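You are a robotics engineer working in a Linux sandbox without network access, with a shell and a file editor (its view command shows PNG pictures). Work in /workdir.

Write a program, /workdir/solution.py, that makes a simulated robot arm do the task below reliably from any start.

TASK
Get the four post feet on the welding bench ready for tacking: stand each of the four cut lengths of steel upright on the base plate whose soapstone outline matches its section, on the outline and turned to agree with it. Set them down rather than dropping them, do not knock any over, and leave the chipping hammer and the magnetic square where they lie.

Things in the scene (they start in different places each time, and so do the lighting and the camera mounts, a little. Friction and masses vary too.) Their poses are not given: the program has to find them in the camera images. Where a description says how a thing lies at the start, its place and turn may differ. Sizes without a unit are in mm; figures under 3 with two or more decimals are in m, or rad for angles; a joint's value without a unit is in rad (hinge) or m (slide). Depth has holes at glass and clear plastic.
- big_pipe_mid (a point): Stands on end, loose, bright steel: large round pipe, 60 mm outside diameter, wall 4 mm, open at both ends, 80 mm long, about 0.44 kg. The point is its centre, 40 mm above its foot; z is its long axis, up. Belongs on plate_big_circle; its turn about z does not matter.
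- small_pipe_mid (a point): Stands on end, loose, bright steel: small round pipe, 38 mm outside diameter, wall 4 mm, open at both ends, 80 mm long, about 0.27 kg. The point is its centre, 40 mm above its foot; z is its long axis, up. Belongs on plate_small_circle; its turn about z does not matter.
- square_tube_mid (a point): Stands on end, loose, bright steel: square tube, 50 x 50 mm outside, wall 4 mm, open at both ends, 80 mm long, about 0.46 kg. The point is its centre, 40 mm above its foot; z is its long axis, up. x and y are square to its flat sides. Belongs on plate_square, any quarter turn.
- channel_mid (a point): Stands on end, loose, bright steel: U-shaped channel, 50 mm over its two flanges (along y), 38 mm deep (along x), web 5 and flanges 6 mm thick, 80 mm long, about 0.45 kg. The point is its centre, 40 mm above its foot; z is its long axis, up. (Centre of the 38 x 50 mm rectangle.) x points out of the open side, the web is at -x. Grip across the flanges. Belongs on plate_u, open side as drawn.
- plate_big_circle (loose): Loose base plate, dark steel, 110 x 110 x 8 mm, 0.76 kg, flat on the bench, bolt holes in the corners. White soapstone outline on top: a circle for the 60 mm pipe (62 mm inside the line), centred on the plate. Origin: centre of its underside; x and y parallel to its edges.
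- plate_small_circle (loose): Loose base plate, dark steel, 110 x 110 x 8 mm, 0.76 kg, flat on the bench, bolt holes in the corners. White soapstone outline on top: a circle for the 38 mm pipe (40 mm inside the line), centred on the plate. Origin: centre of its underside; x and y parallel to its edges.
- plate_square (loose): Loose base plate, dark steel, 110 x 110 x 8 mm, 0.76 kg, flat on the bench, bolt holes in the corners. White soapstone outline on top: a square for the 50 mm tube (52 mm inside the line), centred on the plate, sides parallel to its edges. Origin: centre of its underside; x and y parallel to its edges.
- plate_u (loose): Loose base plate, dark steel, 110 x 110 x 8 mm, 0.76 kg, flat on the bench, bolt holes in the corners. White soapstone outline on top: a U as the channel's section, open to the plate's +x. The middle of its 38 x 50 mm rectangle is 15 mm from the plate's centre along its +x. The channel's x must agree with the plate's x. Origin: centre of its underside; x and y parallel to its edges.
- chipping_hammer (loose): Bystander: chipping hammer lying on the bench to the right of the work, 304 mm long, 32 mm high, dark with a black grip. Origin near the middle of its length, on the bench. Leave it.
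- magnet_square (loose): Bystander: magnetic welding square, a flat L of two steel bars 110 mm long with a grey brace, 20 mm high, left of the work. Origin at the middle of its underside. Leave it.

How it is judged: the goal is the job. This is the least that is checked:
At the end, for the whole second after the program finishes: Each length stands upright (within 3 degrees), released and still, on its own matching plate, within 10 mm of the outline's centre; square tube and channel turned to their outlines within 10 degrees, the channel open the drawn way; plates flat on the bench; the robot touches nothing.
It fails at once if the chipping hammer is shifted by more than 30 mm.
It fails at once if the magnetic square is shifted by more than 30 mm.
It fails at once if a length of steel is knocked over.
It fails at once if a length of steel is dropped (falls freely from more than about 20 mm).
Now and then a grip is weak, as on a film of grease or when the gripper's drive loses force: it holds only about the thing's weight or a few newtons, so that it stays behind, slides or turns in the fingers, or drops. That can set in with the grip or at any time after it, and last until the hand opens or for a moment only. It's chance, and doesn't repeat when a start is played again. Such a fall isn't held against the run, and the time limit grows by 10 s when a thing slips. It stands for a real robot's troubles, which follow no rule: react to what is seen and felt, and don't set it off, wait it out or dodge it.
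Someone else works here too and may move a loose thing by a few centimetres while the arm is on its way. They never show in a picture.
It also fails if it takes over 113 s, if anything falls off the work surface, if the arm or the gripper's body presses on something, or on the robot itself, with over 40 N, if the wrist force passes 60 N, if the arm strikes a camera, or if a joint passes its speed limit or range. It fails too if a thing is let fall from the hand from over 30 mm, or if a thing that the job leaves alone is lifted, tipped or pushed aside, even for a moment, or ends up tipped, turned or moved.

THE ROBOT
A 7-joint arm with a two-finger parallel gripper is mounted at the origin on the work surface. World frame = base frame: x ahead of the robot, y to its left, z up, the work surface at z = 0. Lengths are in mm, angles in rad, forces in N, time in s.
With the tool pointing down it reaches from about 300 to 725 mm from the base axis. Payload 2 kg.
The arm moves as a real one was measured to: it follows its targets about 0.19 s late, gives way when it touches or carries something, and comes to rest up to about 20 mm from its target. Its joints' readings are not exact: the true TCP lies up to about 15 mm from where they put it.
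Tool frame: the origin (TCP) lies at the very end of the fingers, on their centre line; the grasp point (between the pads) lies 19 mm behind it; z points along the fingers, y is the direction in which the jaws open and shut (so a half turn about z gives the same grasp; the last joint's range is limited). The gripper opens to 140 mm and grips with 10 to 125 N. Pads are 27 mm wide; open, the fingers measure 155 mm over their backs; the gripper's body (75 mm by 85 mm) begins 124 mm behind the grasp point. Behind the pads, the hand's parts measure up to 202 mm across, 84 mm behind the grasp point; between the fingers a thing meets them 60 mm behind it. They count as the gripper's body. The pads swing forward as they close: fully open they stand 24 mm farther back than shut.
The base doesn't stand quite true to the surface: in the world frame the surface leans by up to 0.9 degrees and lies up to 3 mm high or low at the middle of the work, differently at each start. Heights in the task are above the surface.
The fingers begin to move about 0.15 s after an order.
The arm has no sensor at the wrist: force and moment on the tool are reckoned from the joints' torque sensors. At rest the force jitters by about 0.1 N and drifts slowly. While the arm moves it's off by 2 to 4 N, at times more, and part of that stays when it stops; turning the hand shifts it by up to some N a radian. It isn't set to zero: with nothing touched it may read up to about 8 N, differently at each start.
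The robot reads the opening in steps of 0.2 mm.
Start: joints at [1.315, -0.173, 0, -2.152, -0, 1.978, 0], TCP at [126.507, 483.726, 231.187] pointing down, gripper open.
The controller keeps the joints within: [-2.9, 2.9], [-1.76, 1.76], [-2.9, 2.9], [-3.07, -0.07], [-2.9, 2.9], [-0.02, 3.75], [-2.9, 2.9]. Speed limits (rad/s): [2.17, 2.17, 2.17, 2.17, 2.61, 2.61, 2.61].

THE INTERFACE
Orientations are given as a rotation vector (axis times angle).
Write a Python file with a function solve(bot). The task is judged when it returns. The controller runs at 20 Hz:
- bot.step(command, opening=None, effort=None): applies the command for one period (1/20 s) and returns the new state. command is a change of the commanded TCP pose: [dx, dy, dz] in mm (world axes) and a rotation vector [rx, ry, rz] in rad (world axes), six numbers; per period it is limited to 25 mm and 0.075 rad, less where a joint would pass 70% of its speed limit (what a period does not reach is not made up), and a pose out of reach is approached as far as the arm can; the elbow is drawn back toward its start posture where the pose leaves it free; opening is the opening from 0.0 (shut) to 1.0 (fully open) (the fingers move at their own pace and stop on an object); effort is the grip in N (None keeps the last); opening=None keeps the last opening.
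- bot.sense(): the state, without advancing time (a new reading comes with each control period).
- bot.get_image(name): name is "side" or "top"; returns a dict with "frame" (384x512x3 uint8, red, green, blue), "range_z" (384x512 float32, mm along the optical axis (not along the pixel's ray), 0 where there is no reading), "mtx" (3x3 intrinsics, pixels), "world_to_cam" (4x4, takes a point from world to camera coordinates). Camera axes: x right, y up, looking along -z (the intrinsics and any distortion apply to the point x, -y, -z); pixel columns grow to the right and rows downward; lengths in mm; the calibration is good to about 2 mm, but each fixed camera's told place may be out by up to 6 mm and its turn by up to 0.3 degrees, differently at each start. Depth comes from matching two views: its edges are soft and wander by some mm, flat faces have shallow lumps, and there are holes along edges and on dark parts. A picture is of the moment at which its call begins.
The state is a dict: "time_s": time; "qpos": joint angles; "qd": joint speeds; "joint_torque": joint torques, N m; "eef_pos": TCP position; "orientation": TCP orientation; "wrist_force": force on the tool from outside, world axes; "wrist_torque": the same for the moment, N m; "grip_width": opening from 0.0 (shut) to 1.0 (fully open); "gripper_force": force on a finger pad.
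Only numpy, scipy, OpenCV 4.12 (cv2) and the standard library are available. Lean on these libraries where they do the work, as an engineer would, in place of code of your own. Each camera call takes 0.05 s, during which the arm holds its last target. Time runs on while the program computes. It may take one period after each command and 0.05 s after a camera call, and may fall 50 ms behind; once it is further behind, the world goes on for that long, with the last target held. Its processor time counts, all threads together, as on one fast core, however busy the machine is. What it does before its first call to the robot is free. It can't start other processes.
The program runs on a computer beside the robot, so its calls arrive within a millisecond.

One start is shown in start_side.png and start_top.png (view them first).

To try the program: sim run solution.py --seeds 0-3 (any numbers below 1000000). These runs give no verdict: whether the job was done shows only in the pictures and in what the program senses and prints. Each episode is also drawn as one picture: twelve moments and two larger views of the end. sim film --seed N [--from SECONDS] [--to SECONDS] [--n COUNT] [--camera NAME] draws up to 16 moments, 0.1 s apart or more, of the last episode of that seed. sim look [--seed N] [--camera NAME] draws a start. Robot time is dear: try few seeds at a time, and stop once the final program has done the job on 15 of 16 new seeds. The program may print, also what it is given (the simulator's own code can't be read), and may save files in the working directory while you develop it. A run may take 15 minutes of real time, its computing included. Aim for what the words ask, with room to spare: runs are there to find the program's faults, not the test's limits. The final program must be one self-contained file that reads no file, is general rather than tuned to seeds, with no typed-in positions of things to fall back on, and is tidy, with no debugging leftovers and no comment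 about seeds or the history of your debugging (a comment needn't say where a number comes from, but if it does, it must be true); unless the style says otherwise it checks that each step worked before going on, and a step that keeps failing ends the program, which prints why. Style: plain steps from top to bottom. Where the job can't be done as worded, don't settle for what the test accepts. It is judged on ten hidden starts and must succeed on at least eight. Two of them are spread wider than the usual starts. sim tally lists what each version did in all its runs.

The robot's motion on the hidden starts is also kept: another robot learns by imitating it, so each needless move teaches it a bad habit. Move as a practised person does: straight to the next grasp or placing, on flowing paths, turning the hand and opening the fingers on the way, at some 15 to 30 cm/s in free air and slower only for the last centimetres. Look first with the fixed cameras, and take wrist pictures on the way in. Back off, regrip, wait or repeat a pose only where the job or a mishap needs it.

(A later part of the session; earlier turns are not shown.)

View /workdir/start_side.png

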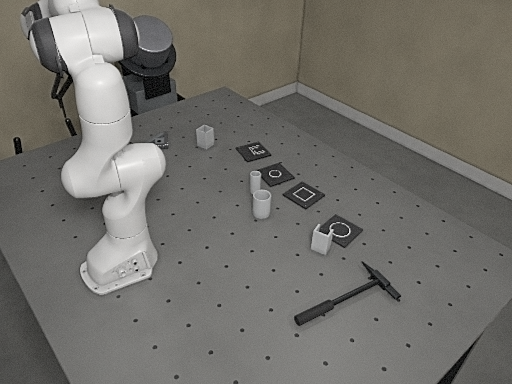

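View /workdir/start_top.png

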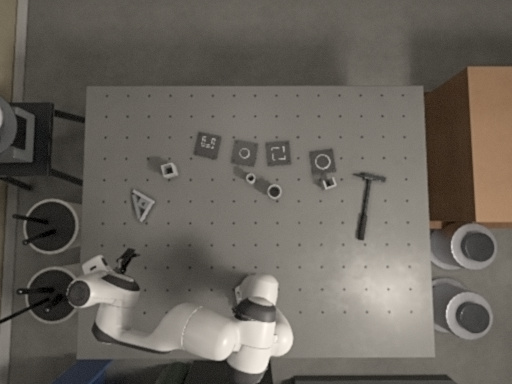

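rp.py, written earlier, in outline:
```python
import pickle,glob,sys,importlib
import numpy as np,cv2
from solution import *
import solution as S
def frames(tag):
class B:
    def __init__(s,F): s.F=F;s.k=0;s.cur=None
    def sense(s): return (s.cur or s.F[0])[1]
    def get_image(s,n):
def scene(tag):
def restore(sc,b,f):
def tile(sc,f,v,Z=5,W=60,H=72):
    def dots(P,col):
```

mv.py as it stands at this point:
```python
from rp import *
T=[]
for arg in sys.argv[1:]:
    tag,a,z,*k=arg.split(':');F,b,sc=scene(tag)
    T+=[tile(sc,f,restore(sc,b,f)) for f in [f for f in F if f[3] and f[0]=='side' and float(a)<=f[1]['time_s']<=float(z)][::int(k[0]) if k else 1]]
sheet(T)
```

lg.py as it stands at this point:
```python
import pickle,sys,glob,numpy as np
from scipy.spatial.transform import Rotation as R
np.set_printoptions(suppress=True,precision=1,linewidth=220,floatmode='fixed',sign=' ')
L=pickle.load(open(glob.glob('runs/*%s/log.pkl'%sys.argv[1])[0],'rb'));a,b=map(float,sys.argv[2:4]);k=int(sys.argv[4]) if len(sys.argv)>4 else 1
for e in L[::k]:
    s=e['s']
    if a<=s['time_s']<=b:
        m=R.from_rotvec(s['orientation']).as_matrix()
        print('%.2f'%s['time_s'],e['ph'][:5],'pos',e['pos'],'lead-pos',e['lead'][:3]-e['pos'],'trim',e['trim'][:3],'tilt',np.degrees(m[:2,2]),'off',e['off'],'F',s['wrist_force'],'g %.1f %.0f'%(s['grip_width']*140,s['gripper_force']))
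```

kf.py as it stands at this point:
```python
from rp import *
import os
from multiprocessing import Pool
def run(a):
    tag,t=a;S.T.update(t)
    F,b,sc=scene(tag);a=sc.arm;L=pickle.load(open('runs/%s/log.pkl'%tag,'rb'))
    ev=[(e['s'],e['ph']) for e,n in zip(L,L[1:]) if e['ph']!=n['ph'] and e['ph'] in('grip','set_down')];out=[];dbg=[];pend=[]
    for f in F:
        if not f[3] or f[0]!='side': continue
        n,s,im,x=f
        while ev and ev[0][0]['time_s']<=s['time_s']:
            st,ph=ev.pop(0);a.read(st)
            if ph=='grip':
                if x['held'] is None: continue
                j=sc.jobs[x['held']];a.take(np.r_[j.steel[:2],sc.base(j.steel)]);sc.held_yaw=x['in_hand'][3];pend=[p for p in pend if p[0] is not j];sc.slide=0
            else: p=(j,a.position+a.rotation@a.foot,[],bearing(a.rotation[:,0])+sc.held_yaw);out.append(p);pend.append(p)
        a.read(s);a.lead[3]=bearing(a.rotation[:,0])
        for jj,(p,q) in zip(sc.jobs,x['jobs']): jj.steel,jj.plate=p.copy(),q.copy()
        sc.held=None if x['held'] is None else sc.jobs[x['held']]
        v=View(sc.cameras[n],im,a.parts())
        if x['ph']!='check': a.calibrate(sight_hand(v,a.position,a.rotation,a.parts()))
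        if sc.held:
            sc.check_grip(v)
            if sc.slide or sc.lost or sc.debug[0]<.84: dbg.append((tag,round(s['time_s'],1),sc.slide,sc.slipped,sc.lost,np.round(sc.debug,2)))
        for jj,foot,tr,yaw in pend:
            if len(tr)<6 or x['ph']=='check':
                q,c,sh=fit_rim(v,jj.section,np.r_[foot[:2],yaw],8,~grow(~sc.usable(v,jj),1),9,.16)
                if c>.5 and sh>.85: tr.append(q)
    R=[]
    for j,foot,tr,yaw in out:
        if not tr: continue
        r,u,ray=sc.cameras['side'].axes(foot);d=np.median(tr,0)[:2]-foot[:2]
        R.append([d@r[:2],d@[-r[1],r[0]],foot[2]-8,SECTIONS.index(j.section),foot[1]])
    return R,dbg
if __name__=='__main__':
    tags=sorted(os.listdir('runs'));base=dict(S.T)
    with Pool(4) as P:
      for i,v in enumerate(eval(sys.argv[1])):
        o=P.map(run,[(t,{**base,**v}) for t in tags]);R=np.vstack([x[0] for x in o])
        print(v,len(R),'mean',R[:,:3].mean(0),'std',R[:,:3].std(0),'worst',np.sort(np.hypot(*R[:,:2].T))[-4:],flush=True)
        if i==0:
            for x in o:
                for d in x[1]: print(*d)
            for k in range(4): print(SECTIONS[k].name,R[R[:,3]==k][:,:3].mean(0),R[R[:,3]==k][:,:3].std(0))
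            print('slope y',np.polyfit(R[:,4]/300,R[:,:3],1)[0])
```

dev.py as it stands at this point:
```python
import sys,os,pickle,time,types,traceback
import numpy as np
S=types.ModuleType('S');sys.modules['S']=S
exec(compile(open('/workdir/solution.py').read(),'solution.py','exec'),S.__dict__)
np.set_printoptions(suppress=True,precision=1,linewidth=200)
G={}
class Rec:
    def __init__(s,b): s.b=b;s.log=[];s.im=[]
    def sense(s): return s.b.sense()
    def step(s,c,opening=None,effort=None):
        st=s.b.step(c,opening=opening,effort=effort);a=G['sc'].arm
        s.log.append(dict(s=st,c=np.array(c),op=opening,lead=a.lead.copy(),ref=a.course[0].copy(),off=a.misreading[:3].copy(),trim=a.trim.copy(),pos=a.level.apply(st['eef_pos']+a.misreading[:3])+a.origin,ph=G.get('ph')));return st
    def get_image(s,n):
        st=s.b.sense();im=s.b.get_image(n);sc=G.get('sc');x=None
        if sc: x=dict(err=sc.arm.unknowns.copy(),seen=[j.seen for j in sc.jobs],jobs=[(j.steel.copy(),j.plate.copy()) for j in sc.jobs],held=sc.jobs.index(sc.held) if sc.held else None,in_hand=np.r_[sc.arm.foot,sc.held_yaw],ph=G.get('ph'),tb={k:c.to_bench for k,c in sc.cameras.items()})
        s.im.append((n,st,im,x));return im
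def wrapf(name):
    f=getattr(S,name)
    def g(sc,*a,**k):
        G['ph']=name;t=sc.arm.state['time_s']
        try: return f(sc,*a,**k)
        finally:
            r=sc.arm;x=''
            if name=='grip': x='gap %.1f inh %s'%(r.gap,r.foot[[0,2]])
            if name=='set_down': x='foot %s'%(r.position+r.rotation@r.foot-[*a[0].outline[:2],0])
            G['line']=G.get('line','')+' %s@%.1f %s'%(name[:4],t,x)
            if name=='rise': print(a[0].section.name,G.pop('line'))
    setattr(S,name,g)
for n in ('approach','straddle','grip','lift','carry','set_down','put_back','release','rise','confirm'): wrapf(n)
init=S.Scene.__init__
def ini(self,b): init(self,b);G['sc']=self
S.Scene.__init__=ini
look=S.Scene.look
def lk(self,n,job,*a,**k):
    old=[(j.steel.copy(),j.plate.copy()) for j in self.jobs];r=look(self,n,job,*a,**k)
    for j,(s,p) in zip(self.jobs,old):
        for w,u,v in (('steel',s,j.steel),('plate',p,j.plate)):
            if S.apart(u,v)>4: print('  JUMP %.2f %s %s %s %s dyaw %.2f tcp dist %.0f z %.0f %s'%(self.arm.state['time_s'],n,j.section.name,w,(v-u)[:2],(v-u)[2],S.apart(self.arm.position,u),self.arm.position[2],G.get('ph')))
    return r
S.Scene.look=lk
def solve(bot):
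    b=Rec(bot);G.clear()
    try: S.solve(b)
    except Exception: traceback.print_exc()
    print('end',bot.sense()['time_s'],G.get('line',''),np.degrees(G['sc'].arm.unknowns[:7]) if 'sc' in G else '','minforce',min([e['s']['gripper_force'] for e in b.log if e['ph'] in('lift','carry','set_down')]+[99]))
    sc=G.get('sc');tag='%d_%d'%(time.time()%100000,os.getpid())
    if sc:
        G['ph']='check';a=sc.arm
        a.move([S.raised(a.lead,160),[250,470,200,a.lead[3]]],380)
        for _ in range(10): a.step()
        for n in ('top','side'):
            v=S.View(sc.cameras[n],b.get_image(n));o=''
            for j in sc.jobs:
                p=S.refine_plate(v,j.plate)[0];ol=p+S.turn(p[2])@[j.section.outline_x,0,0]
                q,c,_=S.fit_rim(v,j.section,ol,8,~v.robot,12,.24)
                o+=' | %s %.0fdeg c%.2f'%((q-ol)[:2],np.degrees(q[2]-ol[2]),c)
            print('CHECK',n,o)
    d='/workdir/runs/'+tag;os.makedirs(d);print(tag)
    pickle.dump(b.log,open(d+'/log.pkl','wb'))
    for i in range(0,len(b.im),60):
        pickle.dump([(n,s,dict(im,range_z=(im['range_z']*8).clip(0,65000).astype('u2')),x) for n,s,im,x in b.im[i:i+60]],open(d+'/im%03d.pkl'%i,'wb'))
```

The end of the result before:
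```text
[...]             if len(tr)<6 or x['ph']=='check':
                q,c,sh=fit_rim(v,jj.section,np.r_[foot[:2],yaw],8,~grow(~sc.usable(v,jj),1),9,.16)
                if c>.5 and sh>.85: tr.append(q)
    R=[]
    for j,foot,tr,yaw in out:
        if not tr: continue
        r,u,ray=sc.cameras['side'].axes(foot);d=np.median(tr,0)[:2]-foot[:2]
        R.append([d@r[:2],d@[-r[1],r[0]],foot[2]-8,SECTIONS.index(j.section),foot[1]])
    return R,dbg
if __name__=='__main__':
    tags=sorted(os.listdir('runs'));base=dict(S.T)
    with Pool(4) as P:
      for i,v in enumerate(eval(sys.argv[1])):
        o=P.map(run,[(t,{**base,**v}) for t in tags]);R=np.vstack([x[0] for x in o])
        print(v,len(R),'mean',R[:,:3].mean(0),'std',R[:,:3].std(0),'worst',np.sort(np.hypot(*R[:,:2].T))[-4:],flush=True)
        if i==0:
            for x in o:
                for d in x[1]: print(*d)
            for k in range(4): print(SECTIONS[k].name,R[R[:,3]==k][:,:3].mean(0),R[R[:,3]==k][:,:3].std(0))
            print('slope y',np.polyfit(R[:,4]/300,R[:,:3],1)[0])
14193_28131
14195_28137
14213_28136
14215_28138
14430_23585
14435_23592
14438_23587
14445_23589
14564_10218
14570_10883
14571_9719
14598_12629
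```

```bash
cd /workdir && sed -i 's/;S.T.update(t)//; s/base=dict(S.T)/base={}/; s/if sc.slide or sc.lost or sc.debug\[0\]<.84: dbg.append(.*/if sc.alarms or sc.lost: dbg.append((tag,round(s["time_s"],1),sc.slide,sc.alarms,sc.lost,round(s["gripper_force"])))/; s/;sc.slide=0/;sc.slide=sc.alarms=0/' kf.py && OMP_NUM_THREADS=1 python3 kf.py "[{}]"
cat > t9.py <<'EOF'
from rp import *
import os
for tag in sorted(os.listdir('runs')):
    F,b,sc=scene(tag);f=[f for f in F if f[0]=='side'][0];v=View(sc.cameras['side'],f[2],sc.arm.parts());o=''
    for j in sc.jobs:
        u=sc.usable(v,j);m=match_heights(v,stand(j.section.surface,*sc.standing(j)),75,u)
        q,c,sh=fit_rim(v,j.section,j.steel,0,~grow(~u,1),yaw_span=.16)
        o+=' | c%.2f s%.2f q%.2f j%.0f d%.1f'%(c,sh,m.quality,np.hypot(*m.shift[:2]),apart(q,j.steel))
    print(tag,o)
EOF
python3 t9.py
```

```text
{} 50 mean [ 0.51  0.09 -0.47] std [1.33 1.5  1.02] worst [3.54 3.81 4.5  5.  ]
14215_28138 18.7 16.5 1 False 55
14564_10218 26.1 22.5 1 False 79
big pipe [ 0.02 -0.02 -0.36] [1.09 1.1  0.82]
small pipe [ 0.33  0.56 -0.28] [0.72 1.26 0.92]
square tube [-0.07  0.77 -0.74] [0.78 1.26 1.14]
channel [ 1.69 -0.93 -0.48] [1.63 1.66 1.11]
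slope y [ 0.26 -1.28 -0.49]
14193_28131  | c0.72 s1.00 q0.89 j4 d1.1 | c0.82 s1.00 q0.80 j2 d0.7 | c0.71 s1.00 q0.92 j1 d0.5 | c0.77 s1.00 q0.96 j3 d0.7
14195_28137  | c0.78 s1.00 q0.85 j3 d0.5 | c0.79 s1.00 q0.76 j4 d1.1 | c0.77 s1.00 q0.91 j3 d1.5 | c0.67 s0.66 q0.88 j2 d2.7
14213_28136  | c0.72 s1.00 q0.78 j4 d0.7 | c0.79 s1.00 q0.96 j4 d0.0 | c0.78 s1.00 q0.91 j4 d0.7 | c0.75 s0.99 q0.98 j1 d0.7
14215_28138  | c0.69 s1.00 q0.87 j2 d1.1 | c0.68 s1.00 q0.80 j3 d0.5 | c0.54 s1.00 q0.90 j1 d0.7 | c0.63 s1.00 q0.84 j2 d1.8
14430_23585  | c0.63 s1.00 q0.93 j4 d0.7 | c0.68 s1.00 q0.87 j1 d1.4 | c0.70 s1.00 q0.92 j2 d1.1 | c0.64 s1.00 q0.95 j3 d0.5
14435_23592  | c0.66 s1.00 q0.86 j2 d0.7 | c0.79 s1.00 q0.86 j2 d1.6 | c0.60 s1.00 q0.90 j4 d1.0 | c0.63 s1.00 q0.93 j4 d1.1
14438_23587  | c0.76 s1.00 q0.86 j1 d1.1 | c0.77 s1.00 q0.82 j3 d0.7 | c0.67 s1.00 q0.88 j1 d0.5 | c0.75 s1.00 q0.86 j3 d0.0
14445_23589  | c0.76 s1.00 q0.93 j2 d0.7 | c0.83 s1.00 q0.88 j1 d0.5 | c0.72 s1.00 q0.84 j1 d0.0 | c0.75 s0.96 q0.94 j1 d0.7
14564_10218  | c0.72 s1.00 q0.95 j1 d0.5 | c0.76 s1.00 q0.89 j2 d0.0 | c0.76 s1.00 q0.91 j2 d0.5 | c0.74 s1.00 q0.96 j2 d0.0
14570_10883  | c0.72 s0.42 q0.92 j2 d1.8 | c0.76 s1.00 q0.91 j2 d1.1 | c0.54 s1.00 q0.88 j4 d1.0 | c0.71 s1.00 q1.00 j5 d1.6
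14571_9719  | c0.62 s1.00 q0.89 j1 d1.1 | c0.59 s1.00 q0.82 j1 d0.7 | c0.61 s0.78 q1.01 j7 d2.2 | c0.54 s0.88 q0.87 j3 d0.5
14598_12629  | c0.62 s1.00 q0.87 j2 d1.4 | c0.72 s1.00 q0.96 j2 d0.7 | c0.65 s1.00 q0.91 j4 d1.0 | c0.68 s1.00 q0.91 j3 d1.1
```

```bash
cd /workdir && python3 - <<'EOF'
s=open('dev.py').read()
s=s.replace("        st=s.b.step(c,opening","""        if G.get('ph')=='carry':
            if G.get('last')!='carry': G['n']=G.get('n',0)+1;G['k']=0
            G['k']+=1
            if G['n']==1 and G['k']>=12: G['weak']=1
            if G['n']==4 and G['k']>=12: G['open']=1
        if G.get('ph')=='release': G['weak']=G['open']=0
        G['last']=G.get('ph')
        if G.get('weak'): effort=10
        if G.get('open'): opening=(G['sc'].held.section.width+4)/140
        st=s.b.step(c,opening""")
open('inj.py','w').write(s)
EOF
sim run inj.py --seeds 12
```

```text
seed 12: ran (32.53 s, 0.43 s of it while the program computed)
  peaks (forces smoothed over 0.04 s; joint_speed as a share of its limit): {'wrist_N': 6.64, 'joint_speed': 0.46}
  printed:
    Traceback (most recent call last):
      File "solution.py", line 1264, in place
        carry(scene, job, place_yaw)
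        ~~~~~^^^^^^^^^^^^^^^^^^^^^^^
      File "/workdir/inj.py", line 30, in g
        try: return f(sc,*a,**k)
                    ~^^^^^^^^^^^
      File "solution.py", line 1151, in carry
        watch_grip(scene, job)
        ~~~~~~~~~~^^^^^^^^^^^^
      File "solution.py", line 1121, in watch_grip
        raise Mishap("it fell from the fingers" if scene.lost else "it is slipping in the fingers")
    S.Mishap: it is slipping in the fingers
    
    During handling of the above exception, another exception occurred:
    
    Traceback (most recent call last):
      File "/workdir/inj.py", line 52, in solve
        try: S.solve(b)
             ~~~~~~~^^^
      File "solution.py", line 1287, in solve
        place(scene, job)
        ~~~~~^^^^^^^^^^^^
      File "solution.py", line 1271, in place
        put_back(scene, job)
        ~~~~~~~~^^^^^^^^^^^^
      File "/workdir/inj.py", line 30, in g
        try: return f(sc,*a,**k)
                    ~^^^^^^^^^^^
      File "solution.py", line 1218, in put_back
        floor = scene.base(pose) + GRIP_HEIGHT
                ~~~~~~~~~~^^^^^^
      File "solution.py", line 773, in base
        return PLATE_TOP * any(abs((place - job.plate)[:2] @ turn(job.plate[2])[:2, :2]).max() < PLATE_HALF
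                           ~~~^^^^^^^^^^^^^^^^^^^^^^^^^^^^^^^^^^^^^^^^^^^^^^^^^^^^^^^^^^^^^^^^^^^^^^^^^^^^^
      File "solution.py", line 773, in <genexpr>
        return PLATE_TOP * any(abs((place - job.plate)[:2] @ turn(job.plate[2])[:2, :2]).max() < PLATE_HALF
                                    ~~~~~~^~~~~~~~~~~
    ValueError: operands could not be broadcast together with shapes (2,) (3,) 
    channel  appr@0.1  stra@2.9  grip@3.8 gap 48.6 inh [ 5.7 30.2] lift@4.3  carr@4.9  set_@6.0 foot [1.4 0.1 8.2] rele@7.0  rise@7.2 
    big pipe  appr@7.7  stra@9.1  grip@10.1 gap 57.6 inh [ 0.3 30.2] lift@10.6  carr@11.2  set_@14.3 foot [ 1.  -2.   7.2] rele@15.4  rise@15.6 
    square tube  appr@16.0  stra@16.7  grip@18.1 gap 48.6 inh [ 2.9 30.5] lift@18.6  carr@19.2  set_@22.6 foot [-0.7  0.1  8.3] rele@23.7  rise@23.9 
    small pipe: it is slipping in the fingers, at 28.6 s
    end 28.6583  appr@24.3  stra@25.3  grip@26.4 gap 34.8 inh [ 0.3 32. ] lift@27.0  carr@27.6  put_@28.6  [ 0.9  0.5 -0.3 -0.2  1.2 -0.6  0. ] minforce 0.0
    CHECK top  | [ 3.5 -5. ] 0deg c0.64 | [-5.  -3.5] 0deg c0.42 | [2.5 3. ] 6deg c0.66 | [ 1.5 -4.5] 1deg c0.65
    CHECK side  | [ 5.  -4.5] 0deg c0.54 | [ -7.5 -12.5] 0deg c0.18 | [1.5 2. ] 1deg c0.69 | [4. 0.] -1deg c0.62
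    15063_28551
seed 12 drawn, picture: /workdir/pics/film_21_12.png
1 run
```

```bash
cd /workdir && python3 - <<'EOF'
import pickle,glob,numpy as np
np.set_printoptions(suppress=True,precision=1,linewidth=220)
def show(tag,a,b):
    L=pickle.load(open(glob.glob('runs/*%s/log.pkl'%tag)[0],'rb'))
    for e in L:
        s=e['s']
        if a<=s['time_s']<=b: print('%.2f'%s['time_s'],e['ph'],e['pos'],'gap %.1f f %.0f'%(s['grip_width']*140,s['gripper_force']),s['wrist_force'])
show('28138',17.6,19.6);print();show('28551',5.3,7.1);print();show('28551',27.9,28.7)
for f in sorted(glob.glob('runs/*/log.pkl')):
    L=pickle.load(open(f,'rb'));F=np.array([e['s']['gripper_force'] for e in L if e['ph'] in('carry','set_down')]);print(f,np.sort(F)[:4])
EOF
```

View /workdir/pics/film_21_12.png

```text
17.63 straddle [579.3 195.1  44.9] gap 82.0 f 0 [-4.5 -3.  -1.1]
17.68 straddle [579.2 195.3  41.7] gap 82.0 f 0 [-4.5 -3.1 -1.6]
17.73 grip [579.  195.4  38. ] gap 82.0 f 0 [-4.4 -2.7 -1.6]
17.78 grip [579.  195.3  34.1] gap 82.0 f 0 [-4.4 -1.8 -1.4]
17.83 grip [579.  195.1  30.4] gap 82.0 f 0 [-4.3 -1.8 -1.1]
17.88 grip [579.1 194.8  27.3] gap 76.4 f 0 [-4.  -2.2 -1.7]
17.93 grip [579.  194.3  25.5] gap 70.3 f 0 [-4.5 -2.2 -1.8]
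17.98 grip [579.  193.9  25. ] gap 64.4 f 0 [-5.2 -2.7 -1.9]
18.03 grip [579.3 193.9  25.5] gap 58.3 f 0 [-4.8 -2.5 -1.3]
18.08 grip [579.7 194.4  26.5] gap 52.4 f 0 [-4.7 -1.6 -1.5]
18.13 grip [580.  194.8  27.4] gap 49.0 f 79 [-4.6 -2.8 -5.2]
18.18 grip [579.8 194.9  27.3] gap 49.0 f 79 [-4.  -2.9 -6. ]
18.23 lift [579.6 194.9  27.1] gap 49.0 f 79 [-4.5 -3.4 -2.2]
18.28 lift [579.6 194.9  27.2] gap 48.8 f 81 [-4.2 -4.1 -1.3]
18.33 lift [579.9 194.7  27.7] gap 48.8 f 81 [-4.4 -3.3 -5.8]
18.38 lift [580.3 194.5  28.2] gap 48.8 f 80 [-4.7 -3.2 -5.6]
18.43 lift [580.7 194.3  29. ] gap 48.8 f 78 [-5.1 -3.4 -5.8]
18.48 lift [581.1 194.2  29.9] gap 48.8 f 76 [-4.9 -3.5 -5.8]
18.53 lift [581.1 194.1  31.1] gap 48.8 f 74 [-4.8 -3.4 -5.9]
18.58 lift [580.8 194.   32.7] gap 48.8 f 70 [-4.7 -3.6 -6.3]
18.63 lift [580.4 194.   34.9] gap 48.6 f 66 [-4.6 -3.6 -5.9]
18.68 lift [580.2 194.   37.7] gap 48.6 f 60 [-4.3 -3.9 -5.5]
18.73 lift [580.3 194.   41.1] gap 48.6 f 55 [-4.4 -4.5 -5.6]
18.83 put_back [581.  194.2  48.6] gap 48.1 f 61 [-4.3 -4.4 -4.8]
18.88 put_back [581.2 194.3  51.6] gap 47.7 f 66 [-4.7 -5.1 -4.6]
18.93 put_back [581.8 194.5  53.6] gap 47.5 f 67 [-4.2 -5.1 -3.5]
18.98 put_back [581.9 194.7  54. ] gap 47.5 f 67 [-4.4 -5.   0.7]
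19.03 release [581.9 194.7  54. ] gap 47.5 f 67 [-4.6 -5.3 -0.2]
19.08 release [581.9 194.6  53.9] gap 47.5 f 67 [-4.7 -5.1  1.1]
19.13 release [582.  194.6  54. ] gap 47.5 f 67 [-4.5 -4.9 -1.6]
19.18 release [581.9 194.4  53.7] gap 54.7 f 0 [-4.4 -5.1 -1.5]
19.23 rise [581.9 194.1  53.7] gap 62.8 f 0 [-4.1 -5.2 -1.5]
19.28 rise [582.  193.8  54. ] gap 70.7 f 0 [-3.8 -5.1 -1.6]
19.33 rise [582.  193.4  54.5] gap 78.6 f 0 [-3.9 -5.2 -1.5]
19.43 rise [582.4 193.5  56.5] gap 82.0 f 0 [-3.8 -5.3 -1.8]
19.48 rise [582.7 194.   57.8] gap 82.0 f 0 [-3.7 -5.7 -2.4]
19.53 rise [582.9 194.6  60.3] gap 82.0 f 0 [-4.  -5.6 -3.6]

5.31 carry [533.8  12.2  56. ] gap 48.6 f 80 [ 1.9  4.2 -6.3]
5.41 carry [533.1  26.5  55.7] gap 48.6 f 80 [ 2.2  5.5 -5.9]
5.51 carry [531.7  45.7  55.3] gap 48.6 f 80 [ 2.2  6.  -6.1]
5.56 carry [530.7  55.9  55.2] gap 48.6 f 80 [ 2.3  5.2 -6. ]
5.61 carry [529.8  66.3  55.1] gap 48.6 f 80 [ 2.3  4.9 -6.4]
5.71 carry [529.1  88.9  55.3] gap 48.6 f 80 [ 1.8  7.5 -6.9]
5.76 carry [528.9  99.6  55.2] gap 48.6 f 79 [ 1.9  6.9 -7. ]
5.81 carry [528.7 109.6  55. ] gap 48.6 f 79 [ 1.3  5.8 -6.5]
5.91 carry [528.1 129.7  55. ] gap 48.6 f 79 [ 1.5  7.  -6.5]
5.96 carry [528.  139.2  54.8] gap 48.6 f 79 [ 2.7  6.8 -5.7]
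6.01 carry [528.  148.3  54.6] gap 48.6 f 79 [ 2.5  6.4 -5.7]
6.11 set_down [528.  167.8  54.6] gap 48.6 f 79 [ 4.1  7.1 -5.3]
6.16 set_down [527.9 177.3  54.5] gap 48.6 f 79 [ 2.4  6.1 -5.3]
6.21 set_down [527.8 186.3  54.5] gap 48.6 f 79 [ 1.9  5.7 -6.2]
6.31 set_down [528.  203.9  54.4] gap 48.6 f 79 [ 2.2  6.7 -6.5]
6.36 set_down [528.3 210.7  54.1] gap 48.6 f 79 [ 2.6  7.1 -6.5]
6.41 set_down [528.8 215.4  53.6] gap 48.6 f 79 [ 3.3  7.2 -6.1]
6.51 set_down [529.4 218.1  51.5] gap 48.6 f 79 [ 3.3  5.5 -6.3]
6.56 set_down [529.4 217.6  50.2] gap 48.6 f 79 [ 3.1  5.1 -6. ]
6.61 set_down [529.1 216.8  48.8] gap 48.6 f 79 [ 3.1  5.2 -6.3]
6.71 set_down [529.3 215.3  46.2] gap 48.6 f 79 [ 3.   5.  -5.8]
6.76 set_down [529.7 215.   45.1] gap 48.6 f 79 [ 3.   5.1 -5.2]
6.81 set_down [530.3 215.   44. ] gap 48.6 f 79 [ 3.4  5.  -4.9]
6.86 set_down [530.8 215.2  42.7] gap 48.6 f 79 [ 3.2  5.7 -5.3]
6.91 set_down [531.2 215.4  41.3] gap 48.6 f 79 [ 3.3  5.4 -5.2]
6.96 set_down [531.4 215.5  39.8] gap 48.6 f 79 [ 3.8  5.9 -5.1]
7.01 set_down [531.9 215.7  39.4] gap 48.6 f 74 [ 3.9  6.3 -1.7]
7.06 release [532.2 215.7  39.4] gap 48.6 f 79 [ 3.5  5.7 -1.2]

27.91 carry [ 686.2 -122.9   57.3] gap 34.8 f 78 [ 1.6  6.3 -3.4]
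27.96 carry [ 684.7 -121.8   56.8] gap 34.8 f 78 [ 2.2  5.7 -3.2]
28.01 carry [ 682.3 -119.7   55.6] gap 34.8 f 78 [ 3.2  5.2 -3.6]
28.11 carry [ 674.2 -111.4   52. ] gap 34.8 f 78 [ 2.   5.  -3.8]
28.16 carry [ 669.  -106.    50.6] gap 34.8 f 78 [ 1.9  6.1 -4. ]
28.21 carry [ 663.6 -100.2   50. ] gap 34.8 f 78 [ 2.1  5.8 -3.4]
28.31 carry [650.3 -86.8  50.3] gap 34.8 f 78 [ 1.9  6.  -4.2]
28.36 carry [642.6 -79.9  51.4] gap 34.8 f 78 [ 2.1  5.6 -4.5]
28.41 carry [634.9 -73.3  52.9] gap 34.8 f 78 [ 2.7  5.4 -4.3]
28.51 carry [617.5 -59.5  55.4] gap 34.8 f 78 [ 1.5  6.8 -4. ]
28.56 carry [608.9 -53.2  56.7] gap 41.4 f 0 [ 2.7  6.6 -0.5]
28.61 carry [601.1 -47.2  58.3] gap 42.0 f 0 [ 3.1  6.1 -0.1]
28.66 put_back [592.8 -40.8  59.6] gap 42.0 f 0 [3.6 5.8 0.1]
runs/14193_28131/log.pkl [78.4 78.4 78.4 78.4]
runs/14195_28137/log.pkl [78.4 78.4 78.4 78.4]
runs/14213_28136/log.pkl [78.6 78.6 78.6 78.6]
runs/14215_28138/log.pkl [78.3 78.3 78.3 78.3]
runs/14430_23585/log.pkl [71.  71.1 71.2 72. ]
runs/14435_23592/log.pkl [78.4 78.4 78.4 78.4]
runs/14438_23587/log.pkl [78.6 78.6 78.6 78.6]
runs/14445_23589/log.pkl [78.5 78.5 78.5 78.5]
runs/14564_10218/log.pkl [78.7 78.7 78.7 78.7]
runs/14570_10883/log.pkl [78.3 78.4 78.4 78.4]
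runs/14571_9719/log.pkl [78.6 78.6 78.6 78.6]
runs/14598_12629/log.pkl [78.4 78.4 78.4 78.4]
runs/15063_28551/log.pkl [ 0.   0.1 74.3 78.4]
```

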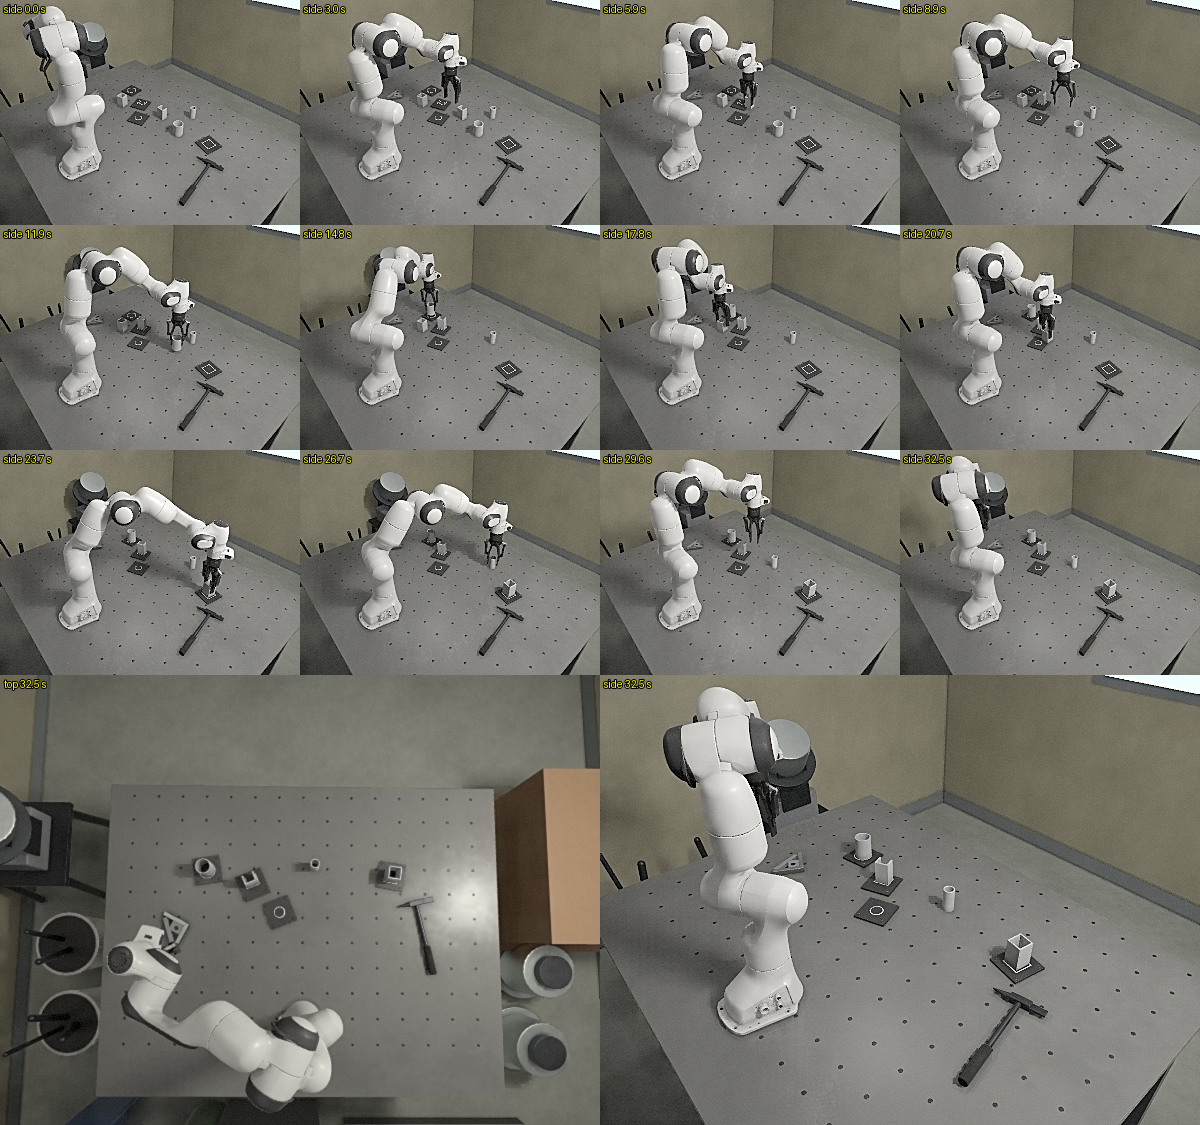

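```bash
cd /workdir && python3 mv.py 28551:13.5:17.2:1 && python3 - <<'EOF'
from rp import *
F=frames('28551')
for n,s,im,x in F:
    if x and (14<s['time_s']<18 or s['time_s']>28.4): print('%.1f'%s['time_s'],n,x['ph'],x['jobs'][0][0],x['jobs'][0][1],x['in_hand'],x['seen'][0])
EOF
python3 lg.py 28551 14.3 16.2
```

View /workdir/a.png

```text
14.2 side carry [ 502.55 -170.55    0.  ] [582.9  396.92   0.16] [ 1.    1.81 30.03  0.  ] False
14.4 side set_down [ 502.55 -170.55    0.  ] [582.74 397.47   0.16] [ 0.99  1.87 30.03  0.  ] False
14.6 side set_down [ 502.55 -170.55    0.  ] [582.74 397.47   0.16] [ 0.92  1.89 30.04  0.  ] False
14.8 side set_down [ 502.55 -170.55    0.  ] [582.74 397.47   0.16] [ 0.91  1.95 30.08  0.  ] False
15.0 side set_down [ 502.55 -170.55    0.  ] [582.74 397.47   0.16] [ 0.93  1.99 30.12  0.  ] False
15.6 side rise [583.78 395.43   0.7 ] [582.74 397.47   0.16] [ 1.04  2.07 30.19  0.  ] False
15.8 side rise [583.78 395.43   0.7 ] [582.74 397.47   0.16] [ 1.04  2.08 30.19  0.  ] True
16.0 side approach [583.53 393.93   0.7 ] [582.74 397.47   0.16] [ 1.04  2.09 30.18  0.  ] True
16.2 top approach [583.53 393.43   0.7 ] [582.74 397.47   0.16] [ 1.05  2.09 30.16  0.  ] True
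16.4 side approach [583.53 393.43   0.7 ] [582.74 397.47   0.16] [ 1.05  2.09 30.16  0.  ] True
16.6 top approach [583.28 393.43   0.7 ] [582.74 397.47   0.16] [ 1.08  2.09 30.19  0.  ] True
16.8 side straddle [583.28 393.43   0.7 ] [582.74 397.47   0.16] [ 1.08  2.09 30.19  0.  ] True
17.0 side straddle [583.28 393.43   0.7 ] [582.74 397.47   0.16] [ 1.1   2.08 30.22  0.  ] True
17.2 side straddle [583.28 393.43   0.7 ] [582.74 397.47   0.16] [ 1.18  2.05 30.3   0.  ] True
17.4 side straddle [583.28 393.43   0.7 ] [582.74 397.47   0.16] [ 1.25  2.02 30.39  0.  ] True
17.6 side straddle [583.28 393.43   0.7 ] [582.74 397.47   0.16] [ 1.23  2.   30.42  0.  ] True
17.8 side straddle [583.28 393.43   0.7 ] [582.74 397.47   0.16] [ 1.25  1.98 30.46  0.  ] True
28.4 side carry [581.28 393.93   0.7 ] [580.07 397.1    0.18] [-0.62  0.29 31.56  0.  ] True
31.1 top check [581.03 393.93   0.7 ] [580.07 397.1    0.18] [-0.28  0.35 31.5   0.  ] True
31.1 side check [581.03 393.93   0.7 ] [580.07 397.1    0.18] [-0.28  0.35 31.5   0.  ] True
14.31 carry pos [ 608.8  334.6   54.2] lead-pos [-27.2  62.4  -0.1] trim [ 2.1 -2.7  0.5] tilt [ 1.9 -0.9] off [-20.1  14.4  -2.3] F [ 1.5  6.9 -6.2] g 57.6 81
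14.36 set_d pos [ 605.0  343.4   54.2] lead-pos [-24.2  54.9  -0.1] trim [ 2.2 -2.8  0.5] tilt [ 1.9 -0.9] off [-20.3  14.2  -2.3] F [ 2.3  5.5 -6.3] g 57.6 81
14.46 set_d pos [ 596.4  361.8   54.3] lead-pos [-15.5  36.5  -0.2] trim [ 2.2 -2.8  0.4] tilt [ 1.9 -0.8] off [-20.6  13.9  -2.3] F [ 1.6  5.8 -5.7] g 57.6 81
14.51 set_d pos [ 592.2  370.5   54.3] lead-pos [-11.3  27.9  -2.3] trim [ 2.3 -2.8  0.4] tilt [ 1.9 -0.8] off [-20.8  13.7  -2.3] F [ 1.0  5.4 -5.6] g 57.6 81
14.56 set_d pos [ 588.2  378.5   54.3] lead-pos [-7.4 19.9 -3.7] trim [ 2.4 -2.8  0.4] tilt [ 1.9 -0.8] off [-20.9  13.6  -2.3] F [ 1.3  5.8 -6.8] g 57.6 81
14.66 set_d pos [ 582.0  392.1   54.2] lead-pos [-1.2  6.3 -6.5] trim [ 2.4 -2.8  0.4] tilt [ 2.0 -0.6] off [-21.1  13.2  -2.2] F [ 1.5  7.7 -6.4] g 57.6 81
14.71 set_d pos [ 580.0  396.7   54.0] lead-pos [ 0.7  1.7 -7.6] trim [ 2.5 -2.8  0.4] tilt [ 2.0 -0.6] off [-21.2  13.1  -2.2] F [ 1.7  7.6 -6.4] g 57.6 81
14.76 set_d pos [ 578.9  399.4   53.5] lead-pos [ 1.9 -1.0 -8.5] trim [ 2.5 -2.9  0.4] tilt [ 2.0 -0.6] off [-21.3  13.0  -2.2] F [ 1.9  7.1 -6.2] g 57.6 81
14.86 set_d pos [ 578.2  399.7   51.5] lead-pos [ 2.5 -1.3 -9.3] trim [ 2.6 -2.9  0.4] tilt [ 1.9 -0.6] off [-21.4  12.9  -2.3] F [ 2.3  6.2 -5.7] g 57.6 81
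14.91 set_d pos [ 578.3  398.7   50.2] lead-pos [ 2.4 -0.3 -9.5] trim [ 2.7 -3.0  0.5] tilt [ 1.9 -0.7] off [-21.4  12.9  -2.3] F [ 2.1  6.2 -6.0] g 57.6 81
14.96 set_d pos [ 578.5  397.5   48.9] lead-pos [ 2.2  0.9 -9.5] trim [ 2.8 -3.0  0.5] tilt [ 1.8 -0.8] off [-21.4  12.9  -2.3] F [ 2.0  5.7 -5.9] g 57.6 81
15.06 set_d pos [ 579.4  395.5   46.0] lead-pos [ 1.2  2.9 -9.4] trim [ 2.8 -2.9  0.5] tilt [ 1.7 -0.9] off [-21.4  12.8  -2.3] F [ 2.3  5.3 -5.9] g 57.6 81
15.11 set_d pos [ 580.0  395.0   44.6] lead-pos [ 0.6  3.4 -9.5] trim [ 2.9 -2.8  0.5] tilt [ 1.7 -0.9] off [-21.4  12.8  -2.3] F [ 2.2  4.8 -6.2] g 57.6 81
15.16 set_d pos [ 580.5  395.1   43.3] lead-pos [ 0.1  3.3 -9.5] trim [ 2.9 -2.7  0.5] tilt [ 1.8 -0.9] off [-21.4  12.8  -2.3] F [ 1.9  5.2 -6.5] g 57.6 81
15.21 set_d pos [ 580.9  395.6   41.9] lead-pos [-0.3  2.8 -9.5] trim [ 2.9 -2.6  0.5] tilt [ 1.8 -0.8] off [-21.4  12.8  -2.3] F [ 1.5  5.6 -6.6] g 57.6 81
15.26 set_d pos [ 581.3  395.9   40.4] lead-pos [-0.7  2.5 -9.4] trim [ 2.9 -2.5  0.5] tilt [ 1.9 -0.7] off [-21.4  12.8  -2.3] F [ 1.5  4.9 -6.6] g 57.6 81
15.31 set_d pos [ 581.5  396.2   38.9] lead-pos [-0.9  2.2 -9.3] trim [ 2.9 -2.4  0.5] tilt [ 1.9 -0.7] off [-21.4  12.8  -2.3] F [ 1.4  5.2 -6.6] g 57.6 81
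15.36 set_d pos [ 581.7  396.4   37.4] lead-pos [-1.1  2.0 -9.2] trim [ 2.9 -2.4  0.5] tilt [ 1.9 -0.7] off [-21.4  12.8  -2.3] F [ 0.5  5.2  4.9] g 57.6 82
15.41 relea pos [ 582.0  396.7   37.4] lead-pos [-0.3 -0.3 -0.0] trim [ 2.9 -2.4  0.5] tilt [ 1.9 -0.7] off [-21.4  12.7  -2.3] F [ 1.1  5.2 -2.2] g 57.6 81
15.46 relea pos [ 582.0  396.7   37.4] lead-pos [-0.4 -0.3 -0.0] trim [ 2.9 -2.4  0.5] tilt [ 2.0 -0.7] off [-21.4  12.7  -2.3] F [ 0.9  5.1 -2.3] g 57.6 81
15.51 relea pos [ 582.1  396.6   37.4] lead-pos [-0.4 -0.2  0.0] trim [ 2.8 -2.4  0.5] tilt [ 2.0 -0.7] off [-21.4  12.7  -2.3] F [ 0.7  5.9 -1.5] g 57.6 81
15.56 relea pos [ 582.0  396.2   37.1] lead-pos [-0.3  0.2  0.3] trim [ 2.8 -2.4  0.5] tilt [ 1.9 -0.7] off [-21.4  12.7  -2.3] F [ 1.4  5.5 -1.8] g 64.9 0
15.61 rise pos [ 582.4  395.6   37.1] lead-pos [-0.7  0.8  9.7] trim [ 2.8 -2.4  0.5] tilt [ 1.9 -0.7] off [-21.4  12.7  -2.3] F [ 1.3  5.9 -1.2] g 73.0 0
15.71 rise pos [ 583.0  394.6   37.0] lead-pos [-1.3  1.8 28.6] trim [ 2.8 -2.3  0.5] tilt [ 2.0 -0.8] off [-21.4  12.8  -2.3] F [ 1.2  5.9 -1.2] g 88.8 0
15.76 rise pos [ 583.2  394.3   37.0] lead-pos [-1.6  2.1 38.0] trim [ 2.7 -2.3  0.5] tilt [ 2.0 -0.8] off [-21.4  12.8  -2.3] F [ 1.2  5.9 -1.6] g 92.0 0
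15.81 rise pos [ 583.5  394.4   37.5] lead-pos [-1.9  2.0 46.9] trim [ 2.7 -2.2  0.5] tilt [ 2.0 -0.8] off [-21.4  12.8  -2.3] F [ 1.0  5.8 -2.5] g 92.0 0
15.91 rise pos [ 584.3  394.7   42.1] lead-pos [-2.6  1.7 61.1] trim [ 2.6 -2.1  0.6] tilt [ 2.1 -0.8] off [-21.4  12.8  -2.4] F [ 0.5  5.8 -3.7] g 92.0 0
15.96 rise pos [ 584.7  395.0   46.4] lead-pos [-3.1  1.4 66.1] trim [ 2.5 -2.1  0.6] tilt [ 2.1 -0.8] off [-21.4  12.9  -2.4] F [ 0.3  6.0 -3.0] g 92.0 0
16.01 rise pos [ 584.8  395.1   52.6] lead-pos [-3.1  1.3 69.4] trim [ 2.4 -2.0  0.6] tilt [ 2.0 -0.8] off [-21.4  12.9  -2.4] F [ 0.6  6.1 -3.7] g 92.0 0
16.11 appro pos [ 585.1  395.7   71.1] lead-pos [-25.3 -14.2  50.9] trim [ 2.3 -2.0  0.6] tilt [ 1.9 -0.8] off [-21.4  13.2  -2.4] F [ 0.7  5.6 -0.8] g 92.0 0
16.16 appro pos [ 585.3  396.3   81.4] lead-pos [-36.6 -22.2  40.6] trim [ 2.2 -2.0  0.6] tilt [ 2.0 -0.7] off [-21.4  13.3  -2.4] F [ 1.6  5.8 -0.4] g 92.0 0
```

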